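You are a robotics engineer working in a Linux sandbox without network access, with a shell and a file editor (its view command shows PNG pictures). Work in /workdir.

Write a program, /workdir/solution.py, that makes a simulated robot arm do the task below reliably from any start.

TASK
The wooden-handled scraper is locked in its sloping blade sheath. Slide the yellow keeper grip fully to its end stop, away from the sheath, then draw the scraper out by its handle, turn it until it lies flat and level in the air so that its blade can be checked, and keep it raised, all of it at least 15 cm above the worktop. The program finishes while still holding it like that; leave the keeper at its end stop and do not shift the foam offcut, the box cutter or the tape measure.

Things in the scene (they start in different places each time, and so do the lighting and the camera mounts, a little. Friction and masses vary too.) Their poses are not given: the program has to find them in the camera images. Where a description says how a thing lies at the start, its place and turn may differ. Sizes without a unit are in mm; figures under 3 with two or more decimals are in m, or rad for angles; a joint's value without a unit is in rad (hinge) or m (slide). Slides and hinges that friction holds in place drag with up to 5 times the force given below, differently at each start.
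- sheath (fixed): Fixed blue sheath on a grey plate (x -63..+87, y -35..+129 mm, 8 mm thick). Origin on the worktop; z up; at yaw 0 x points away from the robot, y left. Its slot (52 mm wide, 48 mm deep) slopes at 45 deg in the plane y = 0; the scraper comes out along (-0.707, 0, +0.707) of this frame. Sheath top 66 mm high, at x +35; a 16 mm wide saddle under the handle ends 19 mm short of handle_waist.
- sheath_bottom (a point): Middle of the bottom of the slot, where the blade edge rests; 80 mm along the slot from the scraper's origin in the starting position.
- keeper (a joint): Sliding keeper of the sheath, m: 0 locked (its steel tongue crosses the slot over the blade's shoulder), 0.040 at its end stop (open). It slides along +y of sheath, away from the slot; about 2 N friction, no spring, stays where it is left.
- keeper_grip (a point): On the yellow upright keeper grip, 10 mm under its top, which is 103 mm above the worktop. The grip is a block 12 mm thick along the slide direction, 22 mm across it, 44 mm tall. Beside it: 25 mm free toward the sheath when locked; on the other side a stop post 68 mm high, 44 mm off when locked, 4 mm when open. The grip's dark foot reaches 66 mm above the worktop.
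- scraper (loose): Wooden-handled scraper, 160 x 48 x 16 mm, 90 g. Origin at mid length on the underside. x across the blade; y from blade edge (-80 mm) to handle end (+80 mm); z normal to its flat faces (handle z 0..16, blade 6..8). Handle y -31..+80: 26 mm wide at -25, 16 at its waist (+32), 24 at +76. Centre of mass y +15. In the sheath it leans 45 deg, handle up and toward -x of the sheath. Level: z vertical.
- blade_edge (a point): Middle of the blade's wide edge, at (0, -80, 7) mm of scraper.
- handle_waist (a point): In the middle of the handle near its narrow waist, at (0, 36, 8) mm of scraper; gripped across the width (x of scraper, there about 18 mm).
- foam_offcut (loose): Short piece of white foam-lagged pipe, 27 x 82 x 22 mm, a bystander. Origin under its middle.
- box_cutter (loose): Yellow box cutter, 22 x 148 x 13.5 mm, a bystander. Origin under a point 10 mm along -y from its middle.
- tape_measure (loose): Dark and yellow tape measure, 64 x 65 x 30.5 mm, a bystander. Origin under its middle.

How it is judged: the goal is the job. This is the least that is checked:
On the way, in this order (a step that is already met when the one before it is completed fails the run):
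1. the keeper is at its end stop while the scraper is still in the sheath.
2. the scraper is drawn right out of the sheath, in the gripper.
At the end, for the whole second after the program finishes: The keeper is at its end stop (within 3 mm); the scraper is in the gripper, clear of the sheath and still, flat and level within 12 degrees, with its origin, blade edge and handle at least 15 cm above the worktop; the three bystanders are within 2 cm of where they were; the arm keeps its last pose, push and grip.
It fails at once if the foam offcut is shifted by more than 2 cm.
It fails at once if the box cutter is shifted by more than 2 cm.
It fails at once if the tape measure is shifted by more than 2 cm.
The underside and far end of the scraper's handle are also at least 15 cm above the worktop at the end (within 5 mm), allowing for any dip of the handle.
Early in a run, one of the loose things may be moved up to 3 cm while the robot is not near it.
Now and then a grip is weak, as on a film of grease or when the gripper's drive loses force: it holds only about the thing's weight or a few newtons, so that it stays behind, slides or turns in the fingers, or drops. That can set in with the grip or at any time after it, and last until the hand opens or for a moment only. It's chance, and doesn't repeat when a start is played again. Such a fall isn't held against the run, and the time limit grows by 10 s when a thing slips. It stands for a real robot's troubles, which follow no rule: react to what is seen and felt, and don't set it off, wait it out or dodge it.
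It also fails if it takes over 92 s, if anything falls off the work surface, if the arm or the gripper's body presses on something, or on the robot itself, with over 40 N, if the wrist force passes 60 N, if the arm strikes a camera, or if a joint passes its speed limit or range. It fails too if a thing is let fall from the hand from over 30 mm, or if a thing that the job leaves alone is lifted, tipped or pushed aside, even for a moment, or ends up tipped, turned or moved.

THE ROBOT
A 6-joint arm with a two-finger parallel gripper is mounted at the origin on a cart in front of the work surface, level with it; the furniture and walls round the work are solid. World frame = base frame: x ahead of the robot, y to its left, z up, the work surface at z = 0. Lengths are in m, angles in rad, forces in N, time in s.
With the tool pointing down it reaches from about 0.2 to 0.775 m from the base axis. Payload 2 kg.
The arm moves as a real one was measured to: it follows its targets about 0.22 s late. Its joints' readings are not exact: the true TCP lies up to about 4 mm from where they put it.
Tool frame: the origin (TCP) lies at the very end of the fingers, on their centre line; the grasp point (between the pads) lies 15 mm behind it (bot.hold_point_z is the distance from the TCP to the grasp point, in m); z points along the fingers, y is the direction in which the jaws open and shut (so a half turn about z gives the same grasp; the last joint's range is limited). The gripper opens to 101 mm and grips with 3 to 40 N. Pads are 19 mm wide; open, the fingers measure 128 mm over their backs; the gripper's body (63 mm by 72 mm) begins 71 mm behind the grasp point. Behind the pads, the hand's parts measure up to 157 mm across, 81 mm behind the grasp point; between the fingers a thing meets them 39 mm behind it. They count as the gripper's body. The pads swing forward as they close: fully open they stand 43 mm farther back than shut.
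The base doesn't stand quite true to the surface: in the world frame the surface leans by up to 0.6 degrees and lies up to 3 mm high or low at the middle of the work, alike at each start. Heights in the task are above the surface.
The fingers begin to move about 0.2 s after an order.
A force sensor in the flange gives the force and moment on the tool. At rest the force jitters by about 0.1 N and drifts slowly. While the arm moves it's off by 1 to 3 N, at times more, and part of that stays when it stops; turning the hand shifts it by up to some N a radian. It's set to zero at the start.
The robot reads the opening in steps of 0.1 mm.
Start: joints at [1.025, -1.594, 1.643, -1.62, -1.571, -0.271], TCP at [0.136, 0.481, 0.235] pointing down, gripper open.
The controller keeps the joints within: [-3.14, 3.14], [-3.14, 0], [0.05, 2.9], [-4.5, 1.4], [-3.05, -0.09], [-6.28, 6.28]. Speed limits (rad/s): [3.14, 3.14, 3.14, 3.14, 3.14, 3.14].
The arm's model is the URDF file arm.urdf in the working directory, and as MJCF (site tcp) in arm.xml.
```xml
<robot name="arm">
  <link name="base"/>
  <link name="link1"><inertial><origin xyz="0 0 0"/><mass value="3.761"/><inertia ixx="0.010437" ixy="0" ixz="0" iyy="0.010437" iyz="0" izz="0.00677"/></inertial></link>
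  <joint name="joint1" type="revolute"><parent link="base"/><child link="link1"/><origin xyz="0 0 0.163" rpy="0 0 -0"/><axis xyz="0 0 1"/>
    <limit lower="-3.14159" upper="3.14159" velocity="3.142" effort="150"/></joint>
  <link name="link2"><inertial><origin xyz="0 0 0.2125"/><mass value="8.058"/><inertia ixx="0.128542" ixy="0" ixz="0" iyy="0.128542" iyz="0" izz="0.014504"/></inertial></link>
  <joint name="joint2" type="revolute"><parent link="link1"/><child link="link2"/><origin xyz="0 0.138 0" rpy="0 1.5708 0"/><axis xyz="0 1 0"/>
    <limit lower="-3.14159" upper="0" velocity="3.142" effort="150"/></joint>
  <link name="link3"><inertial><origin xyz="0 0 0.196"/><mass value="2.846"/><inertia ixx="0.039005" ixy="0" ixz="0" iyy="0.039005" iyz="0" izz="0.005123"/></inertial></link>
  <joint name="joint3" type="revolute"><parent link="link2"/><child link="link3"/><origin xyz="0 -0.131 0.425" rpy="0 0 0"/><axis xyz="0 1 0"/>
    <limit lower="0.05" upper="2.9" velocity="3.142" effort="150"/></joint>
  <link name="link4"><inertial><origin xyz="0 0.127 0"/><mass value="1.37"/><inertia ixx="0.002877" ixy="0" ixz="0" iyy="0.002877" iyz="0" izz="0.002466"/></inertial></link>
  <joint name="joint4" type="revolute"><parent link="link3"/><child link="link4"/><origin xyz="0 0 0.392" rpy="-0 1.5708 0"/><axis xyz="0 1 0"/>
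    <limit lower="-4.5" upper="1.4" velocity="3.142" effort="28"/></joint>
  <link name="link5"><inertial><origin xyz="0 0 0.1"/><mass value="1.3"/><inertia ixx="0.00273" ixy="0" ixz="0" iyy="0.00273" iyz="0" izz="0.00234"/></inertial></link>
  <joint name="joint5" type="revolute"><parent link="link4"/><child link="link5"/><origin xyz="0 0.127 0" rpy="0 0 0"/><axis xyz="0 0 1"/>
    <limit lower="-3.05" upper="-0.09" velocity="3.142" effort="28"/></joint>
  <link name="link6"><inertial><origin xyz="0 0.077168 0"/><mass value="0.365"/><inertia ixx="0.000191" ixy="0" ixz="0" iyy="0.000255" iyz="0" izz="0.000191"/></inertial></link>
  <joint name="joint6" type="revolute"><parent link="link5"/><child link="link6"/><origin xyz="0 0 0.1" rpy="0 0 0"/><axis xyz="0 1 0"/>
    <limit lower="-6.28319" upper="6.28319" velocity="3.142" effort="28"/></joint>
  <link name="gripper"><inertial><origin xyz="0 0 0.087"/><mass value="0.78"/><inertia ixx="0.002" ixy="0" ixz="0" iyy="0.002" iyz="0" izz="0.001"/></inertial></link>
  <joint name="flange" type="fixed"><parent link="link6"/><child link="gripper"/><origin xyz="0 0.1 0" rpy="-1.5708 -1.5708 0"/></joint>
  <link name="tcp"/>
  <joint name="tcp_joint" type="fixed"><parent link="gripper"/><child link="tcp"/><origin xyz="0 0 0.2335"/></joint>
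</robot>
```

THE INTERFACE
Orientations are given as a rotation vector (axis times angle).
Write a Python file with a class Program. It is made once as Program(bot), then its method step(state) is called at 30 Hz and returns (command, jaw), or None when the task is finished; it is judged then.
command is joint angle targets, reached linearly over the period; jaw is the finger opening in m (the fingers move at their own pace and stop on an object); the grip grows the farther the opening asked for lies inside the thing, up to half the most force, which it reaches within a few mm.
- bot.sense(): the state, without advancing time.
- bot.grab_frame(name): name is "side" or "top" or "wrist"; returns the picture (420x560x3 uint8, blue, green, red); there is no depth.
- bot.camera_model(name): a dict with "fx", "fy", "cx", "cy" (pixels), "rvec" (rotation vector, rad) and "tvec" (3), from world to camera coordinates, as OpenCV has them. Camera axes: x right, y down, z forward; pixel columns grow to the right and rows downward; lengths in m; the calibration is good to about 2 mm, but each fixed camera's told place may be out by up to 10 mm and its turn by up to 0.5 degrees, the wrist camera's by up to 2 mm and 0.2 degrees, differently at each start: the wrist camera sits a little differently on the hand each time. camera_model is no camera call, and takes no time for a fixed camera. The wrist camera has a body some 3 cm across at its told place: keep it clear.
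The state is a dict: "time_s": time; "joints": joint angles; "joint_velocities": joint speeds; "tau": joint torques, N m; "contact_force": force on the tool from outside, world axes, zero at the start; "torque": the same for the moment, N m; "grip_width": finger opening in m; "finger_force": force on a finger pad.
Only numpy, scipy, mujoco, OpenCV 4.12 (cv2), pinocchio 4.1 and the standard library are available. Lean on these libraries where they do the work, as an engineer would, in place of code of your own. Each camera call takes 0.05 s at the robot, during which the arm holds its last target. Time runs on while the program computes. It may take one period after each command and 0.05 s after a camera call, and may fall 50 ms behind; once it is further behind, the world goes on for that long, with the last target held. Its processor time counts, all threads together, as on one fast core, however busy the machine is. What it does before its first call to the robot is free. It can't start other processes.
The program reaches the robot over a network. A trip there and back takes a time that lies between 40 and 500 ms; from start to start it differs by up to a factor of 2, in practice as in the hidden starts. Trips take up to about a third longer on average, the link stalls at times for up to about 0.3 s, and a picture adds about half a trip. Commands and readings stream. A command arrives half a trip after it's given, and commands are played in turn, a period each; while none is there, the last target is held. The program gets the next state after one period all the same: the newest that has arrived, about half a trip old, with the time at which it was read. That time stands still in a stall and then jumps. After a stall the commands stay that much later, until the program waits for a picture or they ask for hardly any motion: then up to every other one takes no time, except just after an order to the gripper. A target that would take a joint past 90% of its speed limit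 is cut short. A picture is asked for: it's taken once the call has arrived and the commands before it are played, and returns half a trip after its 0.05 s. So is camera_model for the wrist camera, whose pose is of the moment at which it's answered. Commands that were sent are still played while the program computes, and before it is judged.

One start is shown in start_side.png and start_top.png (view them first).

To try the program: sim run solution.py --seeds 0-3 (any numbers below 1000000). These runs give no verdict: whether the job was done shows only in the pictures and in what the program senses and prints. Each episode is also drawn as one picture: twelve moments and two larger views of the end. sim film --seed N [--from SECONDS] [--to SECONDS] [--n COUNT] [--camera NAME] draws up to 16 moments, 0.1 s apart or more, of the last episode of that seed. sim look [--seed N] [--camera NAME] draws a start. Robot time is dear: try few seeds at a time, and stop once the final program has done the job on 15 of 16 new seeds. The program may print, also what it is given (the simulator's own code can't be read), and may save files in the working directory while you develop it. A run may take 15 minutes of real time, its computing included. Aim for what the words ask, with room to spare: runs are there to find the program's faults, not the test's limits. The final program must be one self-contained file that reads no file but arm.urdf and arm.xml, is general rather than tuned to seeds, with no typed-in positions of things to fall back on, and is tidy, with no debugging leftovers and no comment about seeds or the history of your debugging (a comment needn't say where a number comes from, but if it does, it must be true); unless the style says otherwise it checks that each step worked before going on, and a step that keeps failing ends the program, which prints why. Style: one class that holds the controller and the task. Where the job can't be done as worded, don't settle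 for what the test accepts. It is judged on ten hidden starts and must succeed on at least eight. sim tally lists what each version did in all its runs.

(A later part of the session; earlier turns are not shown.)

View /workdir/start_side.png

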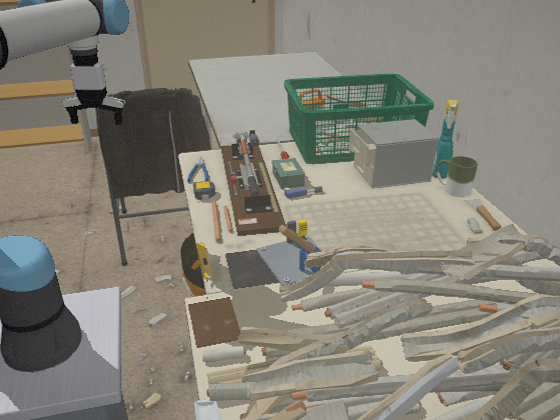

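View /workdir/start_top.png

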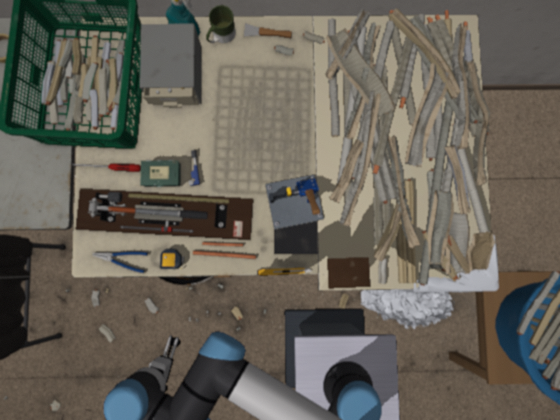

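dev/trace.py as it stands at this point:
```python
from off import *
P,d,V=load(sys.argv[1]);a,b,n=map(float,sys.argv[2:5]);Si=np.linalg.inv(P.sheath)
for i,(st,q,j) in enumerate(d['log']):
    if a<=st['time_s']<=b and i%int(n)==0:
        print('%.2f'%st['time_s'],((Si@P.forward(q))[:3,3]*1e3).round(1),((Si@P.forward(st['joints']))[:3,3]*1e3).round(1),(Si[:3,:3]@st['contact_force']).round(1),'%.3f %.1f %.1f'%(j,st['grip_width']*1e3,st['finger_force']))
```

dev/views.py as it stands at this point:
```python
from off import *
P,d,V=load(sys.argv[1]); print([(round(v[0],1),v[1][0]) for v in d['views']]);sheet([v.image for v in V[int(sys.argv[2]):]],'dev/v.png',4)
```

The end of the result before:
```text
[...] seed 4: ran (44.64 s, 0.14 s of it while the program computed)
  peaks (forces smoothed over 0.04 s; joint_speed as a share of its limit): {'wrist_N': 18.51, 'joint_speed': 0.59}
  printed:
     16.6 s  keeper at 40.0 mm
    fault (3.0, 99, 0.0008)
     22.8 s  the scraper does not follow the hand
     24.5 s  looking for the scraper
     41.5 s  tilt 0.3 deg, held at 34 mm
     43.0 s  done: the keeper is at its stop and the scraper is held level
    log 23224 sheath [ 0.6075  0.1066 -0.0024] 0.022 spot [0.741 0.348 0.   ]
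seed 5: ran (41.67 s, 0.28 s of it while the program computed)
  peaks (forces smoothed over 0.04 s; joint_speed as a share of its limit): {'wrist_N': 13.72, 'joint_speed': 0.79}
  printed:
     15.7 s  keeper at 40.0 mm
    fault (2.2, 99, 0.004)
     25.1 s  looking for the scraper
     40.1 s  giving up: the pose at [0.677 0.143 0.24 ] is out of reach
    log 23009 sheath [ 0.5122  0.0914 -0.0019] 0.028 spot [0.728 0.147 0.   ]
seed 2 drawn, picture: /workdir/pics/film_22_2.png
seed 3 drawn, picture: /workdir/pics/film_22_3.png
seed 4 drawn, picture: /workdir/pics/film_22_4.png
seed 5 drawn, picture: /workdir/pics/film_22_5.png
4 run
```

```bash
cd /workdir; python dev/trace.py 23224 19 25 5; python dev/views.py 23224 5; cp dev/v.png dev/v4.png; echo; python dev/trace.py 23009 22 41 10; python - <<'E'
import pickle;d=pickle.load(open('dev/r_23009.pk','rb'));print([l[1].round(2) for l in d['log'][-150::15]])
E
python dev/views.py 23009 6; cp dev/v.png dev/v5.png;  python dev/trace.py 23901 33 56 12; python dev/views.py 23901 10
```

View /workdir/dev/v5.png

View /workdir/dev/v.png

View /workdir/dev/v4.png

```text
19.09 [-14.7   0.  118.2] [  0.8  -0.  160.6] [1.7 4.3 0.7] 0.042 42.0 0.0
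19.26 [-17.6   0.  110.2] [ -1.5  -0.  154.1] [1.5 3.9 1.1] 0.042 42.0 0.0
19.43 [-17.7   0.  110. ] [ -5.9  -0.  141.8] [1.2 4.  1.1] 0.042 42.0 0.0
19.59 [-17.7   0.  110. ] [-11.5  -0.  126.6] [1.5 4.3 0.9] 0.042 42.0 0.0
19.75 [-17.7   0.  110. ] [-15.5   0.  115.8] [1.1 4.4 0.8] 0.042 42.0 0.0
19.91 [-17.7   0.  110. ] [-17.1   0.  111.6] [1.2 4.7 1.3] 0.042 42.0 0.0
20.10 [-17.7   0.  110. ] [-17.6   0.  110.3] [1.6 4.6 0.7] 0.042 42.0 0.0
20.25 [-17.7   0.  110. ] [-17.7   0.  110.1] [1.5 4.5 1.2] 0.000 42.0 0.0
20.42 [-17.7   0.  110. ] [-17.7   0.  110. ] [1.5 4.5 0.9] 0.000 42.0 0.0
20.57 [-17.7   0.  110. ] [-17.7  -0.  110. ] [1.7 4.6 1.3] 0.000 42.0 0.0
20.75 [-17.7   0.  110. ] [-17.7   0.  110. ] [1.7 4.6 0.9] 0.000 39.0 0.0
20.93 [-17.7   0.  110. ] [-17.7  -0.  110. ] [0.5 4.2 6.4] 0.000 17.6 19.4
21.61 [-21.    0.  113.3] [-17.6  -0.  110. ] [2.3 4.4 1. ] 0.000 18.0 7.6
21.77 [-30.4   0.  122.7] [-17.6  -0.  110. ] [2.3 4.6 1.1] 0.000 18.0 7.6
21.94 [-35.4   0.  127.7] [-17.6  -0.  110.1] [2.9 4.3 0.8] 0.000 18.0 7.6
22.09 [-35.4   0.  127.7] [-19.7  -0.  112. ] [3.3 4.2 0. ] 0.000 18.0 7.6
22.27 [-35.4   0.  127.7] [-26.8  -0.  119.1] [ 3.   4.6 -0.8] 0.000 18.0 7.2
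22.44 [-35.4   0.  127.7] [-32.7   0.  125.3] [ 2.1  4.7 -0.5] 0.000 18.0 6.7
22.60 [-35.4   0.  127.7] [-34.6   0.  127. ] [ 2.2  4.2 -0.3] 0.000 18.0 6.7
22.77 [-35.1   0.  127.4] [-35.1  -0.  127.5] [ 2.5  4.5 -0.3] 0.000 18.0 6.8
23.47 [-27.9   0.  120.2] [-35.3  -0.  127.6] [ 2.5  4.2 -0.4] 0.000 18.0 6.8
23.64 [-20.8   0.  113.1] [-35.3  -0.  127.6] [ 2.7  4.2 -0.5] 0.000 18.0 6.8
23.81 [-20.5   0.  112.8] [-34.8   0.  127.1] [1.8 3.8 0.4] 0.000 18.0 6.7
23.97 [-20.5   0.  112.8] [-30.8   0.  123.3] [1.4 4.4 1.2] 0.000 17.9 6.6
24.14 [-20.5   0.  112.8] [-24.1  -0.  116.6] [2.3 4.2 1.5] 0.000 17.8 6.6
24.32 [-20.5   0.  112.8] [-21.3  -0.  113.7] [2.  4.5 1.6] 0.000 17.8 6.6
24.48 [-20.5   0.  112.8] [-20.6  -0.  113.1] [2.  4.5 1.2] 0.000 17.8 6.6
24.65 [-20.5   0.  112.8] [-20.5  -0.  112.9] [1.9 4.7 1.3] 0.042 17.8 6.6
24.82 [-20.5   0.  112.8] [-20.4  -0.  112.9] [2.  4.6 1.3] 0.042 17.8 6.6
24.98 [-20.5   0.  112.8] [-20.4  -0.  112.9] [1.9 4.5 1.1] 0.042 17.8 6.6
[(0.0, 'top'), (0.0, 'side'), (3.6, 'wrist'), (5.9, 'wrist'), (16.6, 'wrist'), (21.0, 'wrist'), (22.8, 'wrist'), (28.2, 'wrist'), (30.4, 'wrist'), (35.1, 'wrist'), (36.9, 'wrist'), (41.5, 'wrist'), (41.5, 'side'), (41.5, 'wrist')]

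22.16 [-39.1   0.  131.4] [-35.3   0.  127.6] [ 6.3 -1.2 -2. ] 0.000 17.5 12.0
22.51 [-62.3   0.  154.6] [-35.9  -0.  128.1] [ 5.8 -1.5 -2.2] 0.000 17.5 12.0
22.82 [-80.7   0.  173. ] [-47.2  -0.  139.5] [ 5.3 -1.2 -2.7] 0.000 17.5 11.9
23.18 [-81.3   0.  224.8] [-70.8  -0.  163.2] [ 4.8 -1.2 -1.8] 0.000 17.5 11.9
23.48 [-66.8   2.7 241.9] [-80.4   0.  181.1] [ 5.1 -1.1 -2.7] 0.000 18.3 0.8
23.84 [ 10.4  17.4 241.9] [-79.1   0.3 234.8] [ 4.6 -1.9 -1.6] 0.000 21.4 0.0
24.16 [ 51.5  25.1 241.9] [-42.6   7.1 240.8] [ 3.4 -2.4 -0.9] 0.000 21.4 0.0
24.50 [ 51.5  25.1 241.9] [ 35.7  21.8 240.8] [ 3.3 -1.4 -0.4] 0.000 21.4 0.0
24.83 [ 51.5  25.1 241.9] [ 50.5  24.9 241.8] [ 3.  -1.6 -0.4] 0.000 21.4 0.0
25.17 [ 51.5  25.1 241.9] [ 51.4  25.1 241.9] [ 3.  -1.6 -0.4] 0.042 21.4 0.0
25.50 [ 51.5  25.1 241.9] [ 51.5  25.1 241.9] [ 3.  -1.7 -0.4] 0.042 21.4 0.0
25.83 [ 51.5  25.1 241.9] [ 51.5  25.1 241.9] [ 2.9 -1.7 -0.3] 0.042 42.0 0.0
26.17 [ 51.5  25.1 241.9] [ 51.5  25.1 241.9] [ 2.7 -1.6 -0.3] 0.042 42.0 0.0
26.50 [-37.6 -16.4 271.9] [ 51.4  25.1 241.9] [ 3.2 -1.6 -0.1] 0.100 42.0 0.0
26.83 [-126.7  -57.9  301.9] [ 26.2  12.3 251.7] [ 4.6 -0.4 -0.8] 0.100 59.7 0.0
27.16 [-126.7  -57.9  301.9] [-86.2 -42.8 293.3] [-1.2 -3.5  1.4] 0.100 96.4 0.0
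27.50 [-126.7  -57.9  301.9] [-125.   -57.5  301.8] [-0.1 -1.8  0.4] 0.100 100.0 0.0
27.83 [-126.7  -57.9  301.9] [-126.6  -57.9  301.9] [-0.3 -1.5  0.1] 0.100 100.0 0.0
28.63 [-71.7   2.9 286.9] [-126.7  -57.9  301.9] [-0.1 -1.4  0.1] 0.100 100.0 0.0
28.98 [-16.6  63.6 271.9] [-115.3  -45.7  298.8] [-2.2 -3.5 -0.5] 0.100 100.0 0.0
29.31 [-16.6  63.6 271.9] [-41.   32.5 281.7] [ 1.7 -0.3  0.5] 0.100 100.0 0.0
29.63 [-16.6  63.6 271.9] [-18.1  61.6 272.5] [ 0.9 -1.6  0.4] 0.100 100.0 0.0
30.55 [-19.5  62.  269.4] [-16.6  63.6 271.9] [ 0.7 -2.   0.9] 0.042 100.0 0.0
30.90 [-94.1  20.4 205.5] [-16.6  63.6 271.9] [ 1.  -1.8  0.9] 0.042 100.0 0.0
31.23 [-134.9   -2.4  170.4] [-45.8  46.7 247. ] [ 2.1 -2.1  1.1] 0.042 80.8 0.0
31.54 [-134.9   -2.4  170.4] [-113.1    8.8  189.6] [ 1.  -2.2  0.6] 0.042 42.0 0.0
31.89 [-134.9   -2.4  170.4] [-133.8   -1.8  171.5] [ 2.4 -1.8  0.4] 0.042 42.0 0.0
32.76 [-134.    -2.4  165.3] [-134.9   -2.4  170.4] [ 2.4 -1.6  0.9] 0.042 42.0 0.0
33.08 [-131.    -2.7  149.2] [-134.9   -2.4  170.2] [ 2.8 -1.7  0.8] 0.042 42.0 0.0
33.44 [-124.7   -2.9  119. ] [-132.2   -2.6  155.6] [ 2.1 -1.8  0.6] 0.042 42.0 0.0
33.77 [-115.4   -3.1   75. ] [-128.8   -2.8  139.8] [ 2.6 -2.2  1.5] 0.042 42.0 0.0
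34.10 [-112.3   -3.2   60.1] [-120.5   -3.1  101.5] [ 2.2 -0.6  0.5] 0.042 42.0 0.0
34.43 [-111.8   -3.3   58.1] [-114.3   -3.2   70.3] [ 1.5 -1.2  0.2] 0.042 42.0 0.0
34.77 [-111.    -3.3   53.8] [-112.3   -3.2   60.3] [ 1.7 -1.4  0.7] 0.042 42.0 0.0
35.10 [-109.9   -3.3   48.8] [-111.6   -3.3   57.1] [ 1.6 -1.3  0.7] 0.042 42.0 0.0
35.42 [-109.    -3.3   44.6] [-110.7   -3.3   52.8] [ 2.3 -1.2  0.9] 0.042 42.0 0.0
35.77 [-108.6   -3.3   42.6] [-109.7   -3.3   47.7] [ 1.6 -1.1  0.6] 0.042 42.0 0.0
36.10 [-108.6   -3.3   42.5] [-108.9   -3.3   44.1] [ 2.8 -1.   0.7] 0.042 42.0 0.0
36.42 [-108.6   -3.3   42.5] [-108.6   -3.3   42.6] [ 2.4 -1.1  1.1] 0.042 42.0 0.0
36.77 [-108.6   -3.3   42.5] [-108.6   -3.3   42.5] [ 2.5 -1.1  0.7] 0.000 42.0 0.0
37.11 [-108.6   -3.3   42.5] [-108.6   -3.3   42.5] [ 2.4 -1.2  0.8] 0.000 23.2 0.0
37.44 [-108.6   -3.3   42.8] [-108.4   -3.4   42.7] [ 1.  -1.4  4.1] 0.000 17.3 17.5
37.77 [-108.6   -3.3   67.6] [-108.4   -3.4   42.7] [ 1.1 -1.2  4. ] 0.000 17.3 17.5
38.08 [-108.6   -3.3   91. ] [-108.7   -3.3   50.6] [ 2.  -1.2 -1.4] 0.000 17.3 17.4
38.42 [-108.6   -3.3  176. ] [-108.6   -3.3   71.6] [ 2.6 -1.6 -1.7] 0.000 17.3 17.4
38.77 [-108.6   -3.3  239.8] [-107.6   -3.5  124.3] [ 2.3 -2.  -1.4] 0.000 17.3 17.4
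39.09 [-85.3   0.9 241.9] [-107.1   -3.6  202. ] [ 2.4 -2.3 -0.2] 0.000 17.3 17.4
39.43 [ -3.4  15.9 241.9] [-104.5   -2.7  239. ] [ 1.2 -2.  -0. ] 0.000 17.3 17.5
39.77 [ 98.6  34.6 241.9] [-58.    5.5 243.6] [ 1.5 -1.7 -0.6] 0.000 17.3 17.5
[array([-0.15, -1.78,  2.44, -2.44, -1.54, -0.14]), array([-0.15, -1.76,  2.44, -2.46, -1.54, -0.14]), array([-0.15, -1.76,  2.44, -2.46, -1.54, -0.14]), array([-0.15, -1.76,  2.44, -2.46, -1.54, -0.14]), array([-0.15, -1.76,  2.44, -2.46, -1.54, -0.14]), array([-0.15, -1.78,  2.43, -2.42, -1.54, -0.14]), array([-0.15, -1.85,  2.36, -2.28, -1.54, -0.14]), array([-0.15, -1.97,  2.09, -1.9 , -1.54, -0.14]), array([-0.12, -1.87,  1.95, -1.8 , -1.55, -0.12]), array([-0.03, -1.31,  1.32, -1.45, -1.57, -0.03])]
[(0.0, 'top'), (0.0, 'side'), (3.4, 'wrist'), (5.4, 'wrist'), (15.7, 'wrist'), (19.9, 'wrist'), (21.6, 'wrist'), (27.9, 'wrist'), (29.9, 'wrist'), (32.1, 'wrist')]
33.33 [171.8  39.  242.6] [171.7  39.  242.4] [-2.8 -1.5 -1. ] 0.000 18.4 8.5
35.08 [170.1  38.8 223. ] [171.7  39.  242.4] [-2.6 -1.7 -1.2] 0.000 18.4 8.5
35.48 [164.6  38.5 160. ] [171.6  38.9 240.2] [-2.4 -1.3 -0.5] 0.000 18.4 8.5
35.88 [158.4  38.   88.1] [168.8  38.8 205.6] [-1.6 -1.7 -0.4] 0.000 18.4 8.5
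36.28 [154.9  37.8  47.8] [163.3  38.4 138.4] [-2.8 -0.4 -1.1] 0.000 18.4 8.5
36.67 [154.8  37.8  39.8] [157.5  38.   75.5] [-2.5 -1.2 -0.3] 0.000 18.4 8.5
37.08 [154.8  37.8  26.8] [154.8  37.8  47.4] [-1.8 -1.  -0.9] 0.000 18.4 8.5
37.48 [154.8  37.8  26. ] [154.7  37.7  35.6] [-1.8 -1.3 -0.7] 0.000 18.4 8.5
37.88 [154.8  37.8  26. ] [154.6  37.7  26.5] [-2.1 -1.6 -0.5] 0.000 18.4 8.5
38.27 [154.8  37.8  26. ] [154.7  37.7  25.9] [-2.1 -1.6 -0.9] 0.000 18.4 8.5
38.67 [154.8  37.8  26. ] [154.7  37.8  25.8] [-2.2 -1.5 -0.8] 0.042 18.4 8.5
39.08 [154.8  37.8  26. ] [154.7  37.8  25.8] [-2.1 -1.3 -0.9] 0.042 18.4 8.5
39.47 [153.3  37.7  29. ] [154.8  37.8  26. ] [-2.3 -1.7 -0.3] 0.042 42.0 0.0
39.87 [133.7  36.3  73.5] [154.8  37.8  26. ] [-2.3 -1.8 -0.2] 0.042 42.0 0.0
40.26 [133.7  36.3 156.9] [145.4  37.1  46.1] [-1.7 -1.1 -0.7] 0.042 42.0 0.0
40.66 [133.7  36.3 240.4] [134.3  36.3  87.7] [-1.7 -0.8 -2.1] 0.042 42.0 0.0
41.08 [ 45.7 -19.8 277.8] [134.9  36.4 188.5] [-1.7 -1.  -0.9] 0.100 42.0 0.0
41.48 [-16.2 -59.3 302.6] [122.6  28.9 244.1] [ 0.3  0.3 -1.4] 0.100 49.1 0.0
41.85 [-16.2 -59.3 302.6] [ 20.5 -39.4 291.1] [-3.5 -1.9 -0.8] 0.100 93.2 0.0
42.28 [-16.2 -59.3 302.6] [-15.2 -58.9 302.4] [-1.8 -1.2  0.5] 0.100 100.0 0.0
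43.38 [ 24.1  -7.  290.5] [-16.2 -59.3 302.6] [-1.2 -1.5  0.1] 0.100 100.0 0.0
43.77 [ 83.9  70.7 272.6] [-14.4 -57.1 302. ] [-2.8 -2.4  0.4] 0.100 100.0 0.0
44.16 [ 83.9  70.7 272.6] [ 53.3  25.9 284.9] [ 0.2 -0.7 -0.5] 0.100 100.0 0.0
44.58 [ 83.9  70.7 272.6] [ 82.3  68.4 273.2] [-2.2 -0.9 -0.1] 0.100 100.0 0.0
44.98 [ 84.5  70.4 271.5] [ 83.8  70.6 272.6] [-2.  -1.6 -0.2] 0.042 100.0 0.0
46.14 [145.2  39.6 165.8] [ 83.9  70.7 272.6] [-2.2 -1.5  0. ] 0.042 100.0 0.0
46.55 [154.4  35.  149.8] [ 99.9  63.  246. ] [-3.1 -1.2  0.1] 0.042 85.8 0.0
46.95 [154.4  35.  149.8] [148.9  38.2 160.8] [-0.8 -1.4 -0.9] 0.042 42.0 0.0
47.31 [154.4  35.  149.8] [154.2  35.1 150.2] [-1.7 -1.1  0.3] 0.042 42.0 0.0
48.57 [153.2  35.3 132.8] [154.4  35.  149.8] [-1.7 -1.5  0.6] 0.042 42.0 0.0
48.97 [153.   35.3 111. ] [154.4  35.  148.4] [-1.8 -0.7  0.8] 0.042 42.0 0.0
49.39 [153.   35.3  56.9] [153.1  35.3 130.2] [-1.6 -1.8  0.3] 0.042 42.0 0.0
49.78 [153.   35.3  37.8] [153.3  35.3  96.5] [-1.9 -1.   0.2] 0.042 42.0 0.0
50.18 [153.   35.3  34.7] [153.   35.3  49.3] [-1.4 -1.4 -0.1] 0.042 42.0 0.0
50.60 [153.   35.3  28.9] [153.   35.3  37.4] [-1.5 -1.1  0. ] 0.042 42.0 0.0
50.98 [153.   35.3  23.1] [153.   35.3  33.3] [-1.7 -0.8  0.6] 0.042 42.0 0.0
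51.40 [153.   35.3  20.1] [153.   35.3  27.2] [-1.5 -1.5  0.1] 0.042 42.0 0.0
51.78 [153.   35.3  19.9] [153.   35.3  22.3] [-2.1 -1.3  0.2] 0.042 42.0 0.0
52.20 [153.   35.3  19.9] [153.   35.3  20.1] [-1.4 -0.8  0.8] 0.000 42.0 0.0
52.57 [153.   35.3  19.9] [153.   35.3  19.9] [-1.2 -1.   0.6] 0.000 42.0 0.0
52.98 [153.   35.3  19.9] [153.   35.3  20. ] [-3.  -0.3 11. ] 0.000 17.4 16.1
53.39 [153.   35.3  45. ] [153.   35.3  20. ] [-1.1 -1.2  0.4] 0.000 17.8 3.0
53.80 [153.   35.3  78.1] [152.9  35.3  24.9] [-1.  -0.5 -1. ] 0.000 17.8 2.4
54.17 [153.   35.3 109.4] [153.   35.3  48.1] [-2.  -1.  -0.8] 0.042 -0.0 0.0
54.60 [153.   35.3 109.4] [153.5  35.4  98.3] [-1.9 -1.4  0. ] 0.042 -0.0 0.0
54.98 [153.   35.3 110.2] [153.   35.3 109. ] [-2.  -1.5 -0.4] 0.042 41.9 0.0
55.39 [153.   35.3 160.6] [153.   35.3 109.4] [-2.1 -1.2 -0.2] 0.042 42.0 0.0
55.79 [153.   35.3 242.6] [153.1  35.3 131.8] [-1.4 -1.5 -0.6] 0.042 42.0 0.0
[(0.0, 'top'), (0.0, 'side'), (4.2, 'wrist'), (6.6, 'wrist'), (18.5, 'wrist'), (23.4, 'wrist'), (25.5, 'wrist'), (29.9, 'wrist'), (29.9, 'side'), (29.9, 'wrist'), (33.4, 'wrist'), (33.4, 'side'), (42.5, 'wrist'), (45.0, 'wrist'), (47.5, 'wrist'), (57.7, 'wrist'), (60.1, 'wrist'), (62.6, 'wrist'), (71.2, 'wrist'), (71.2, 'side'), (71.2, 'wrist')]
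```

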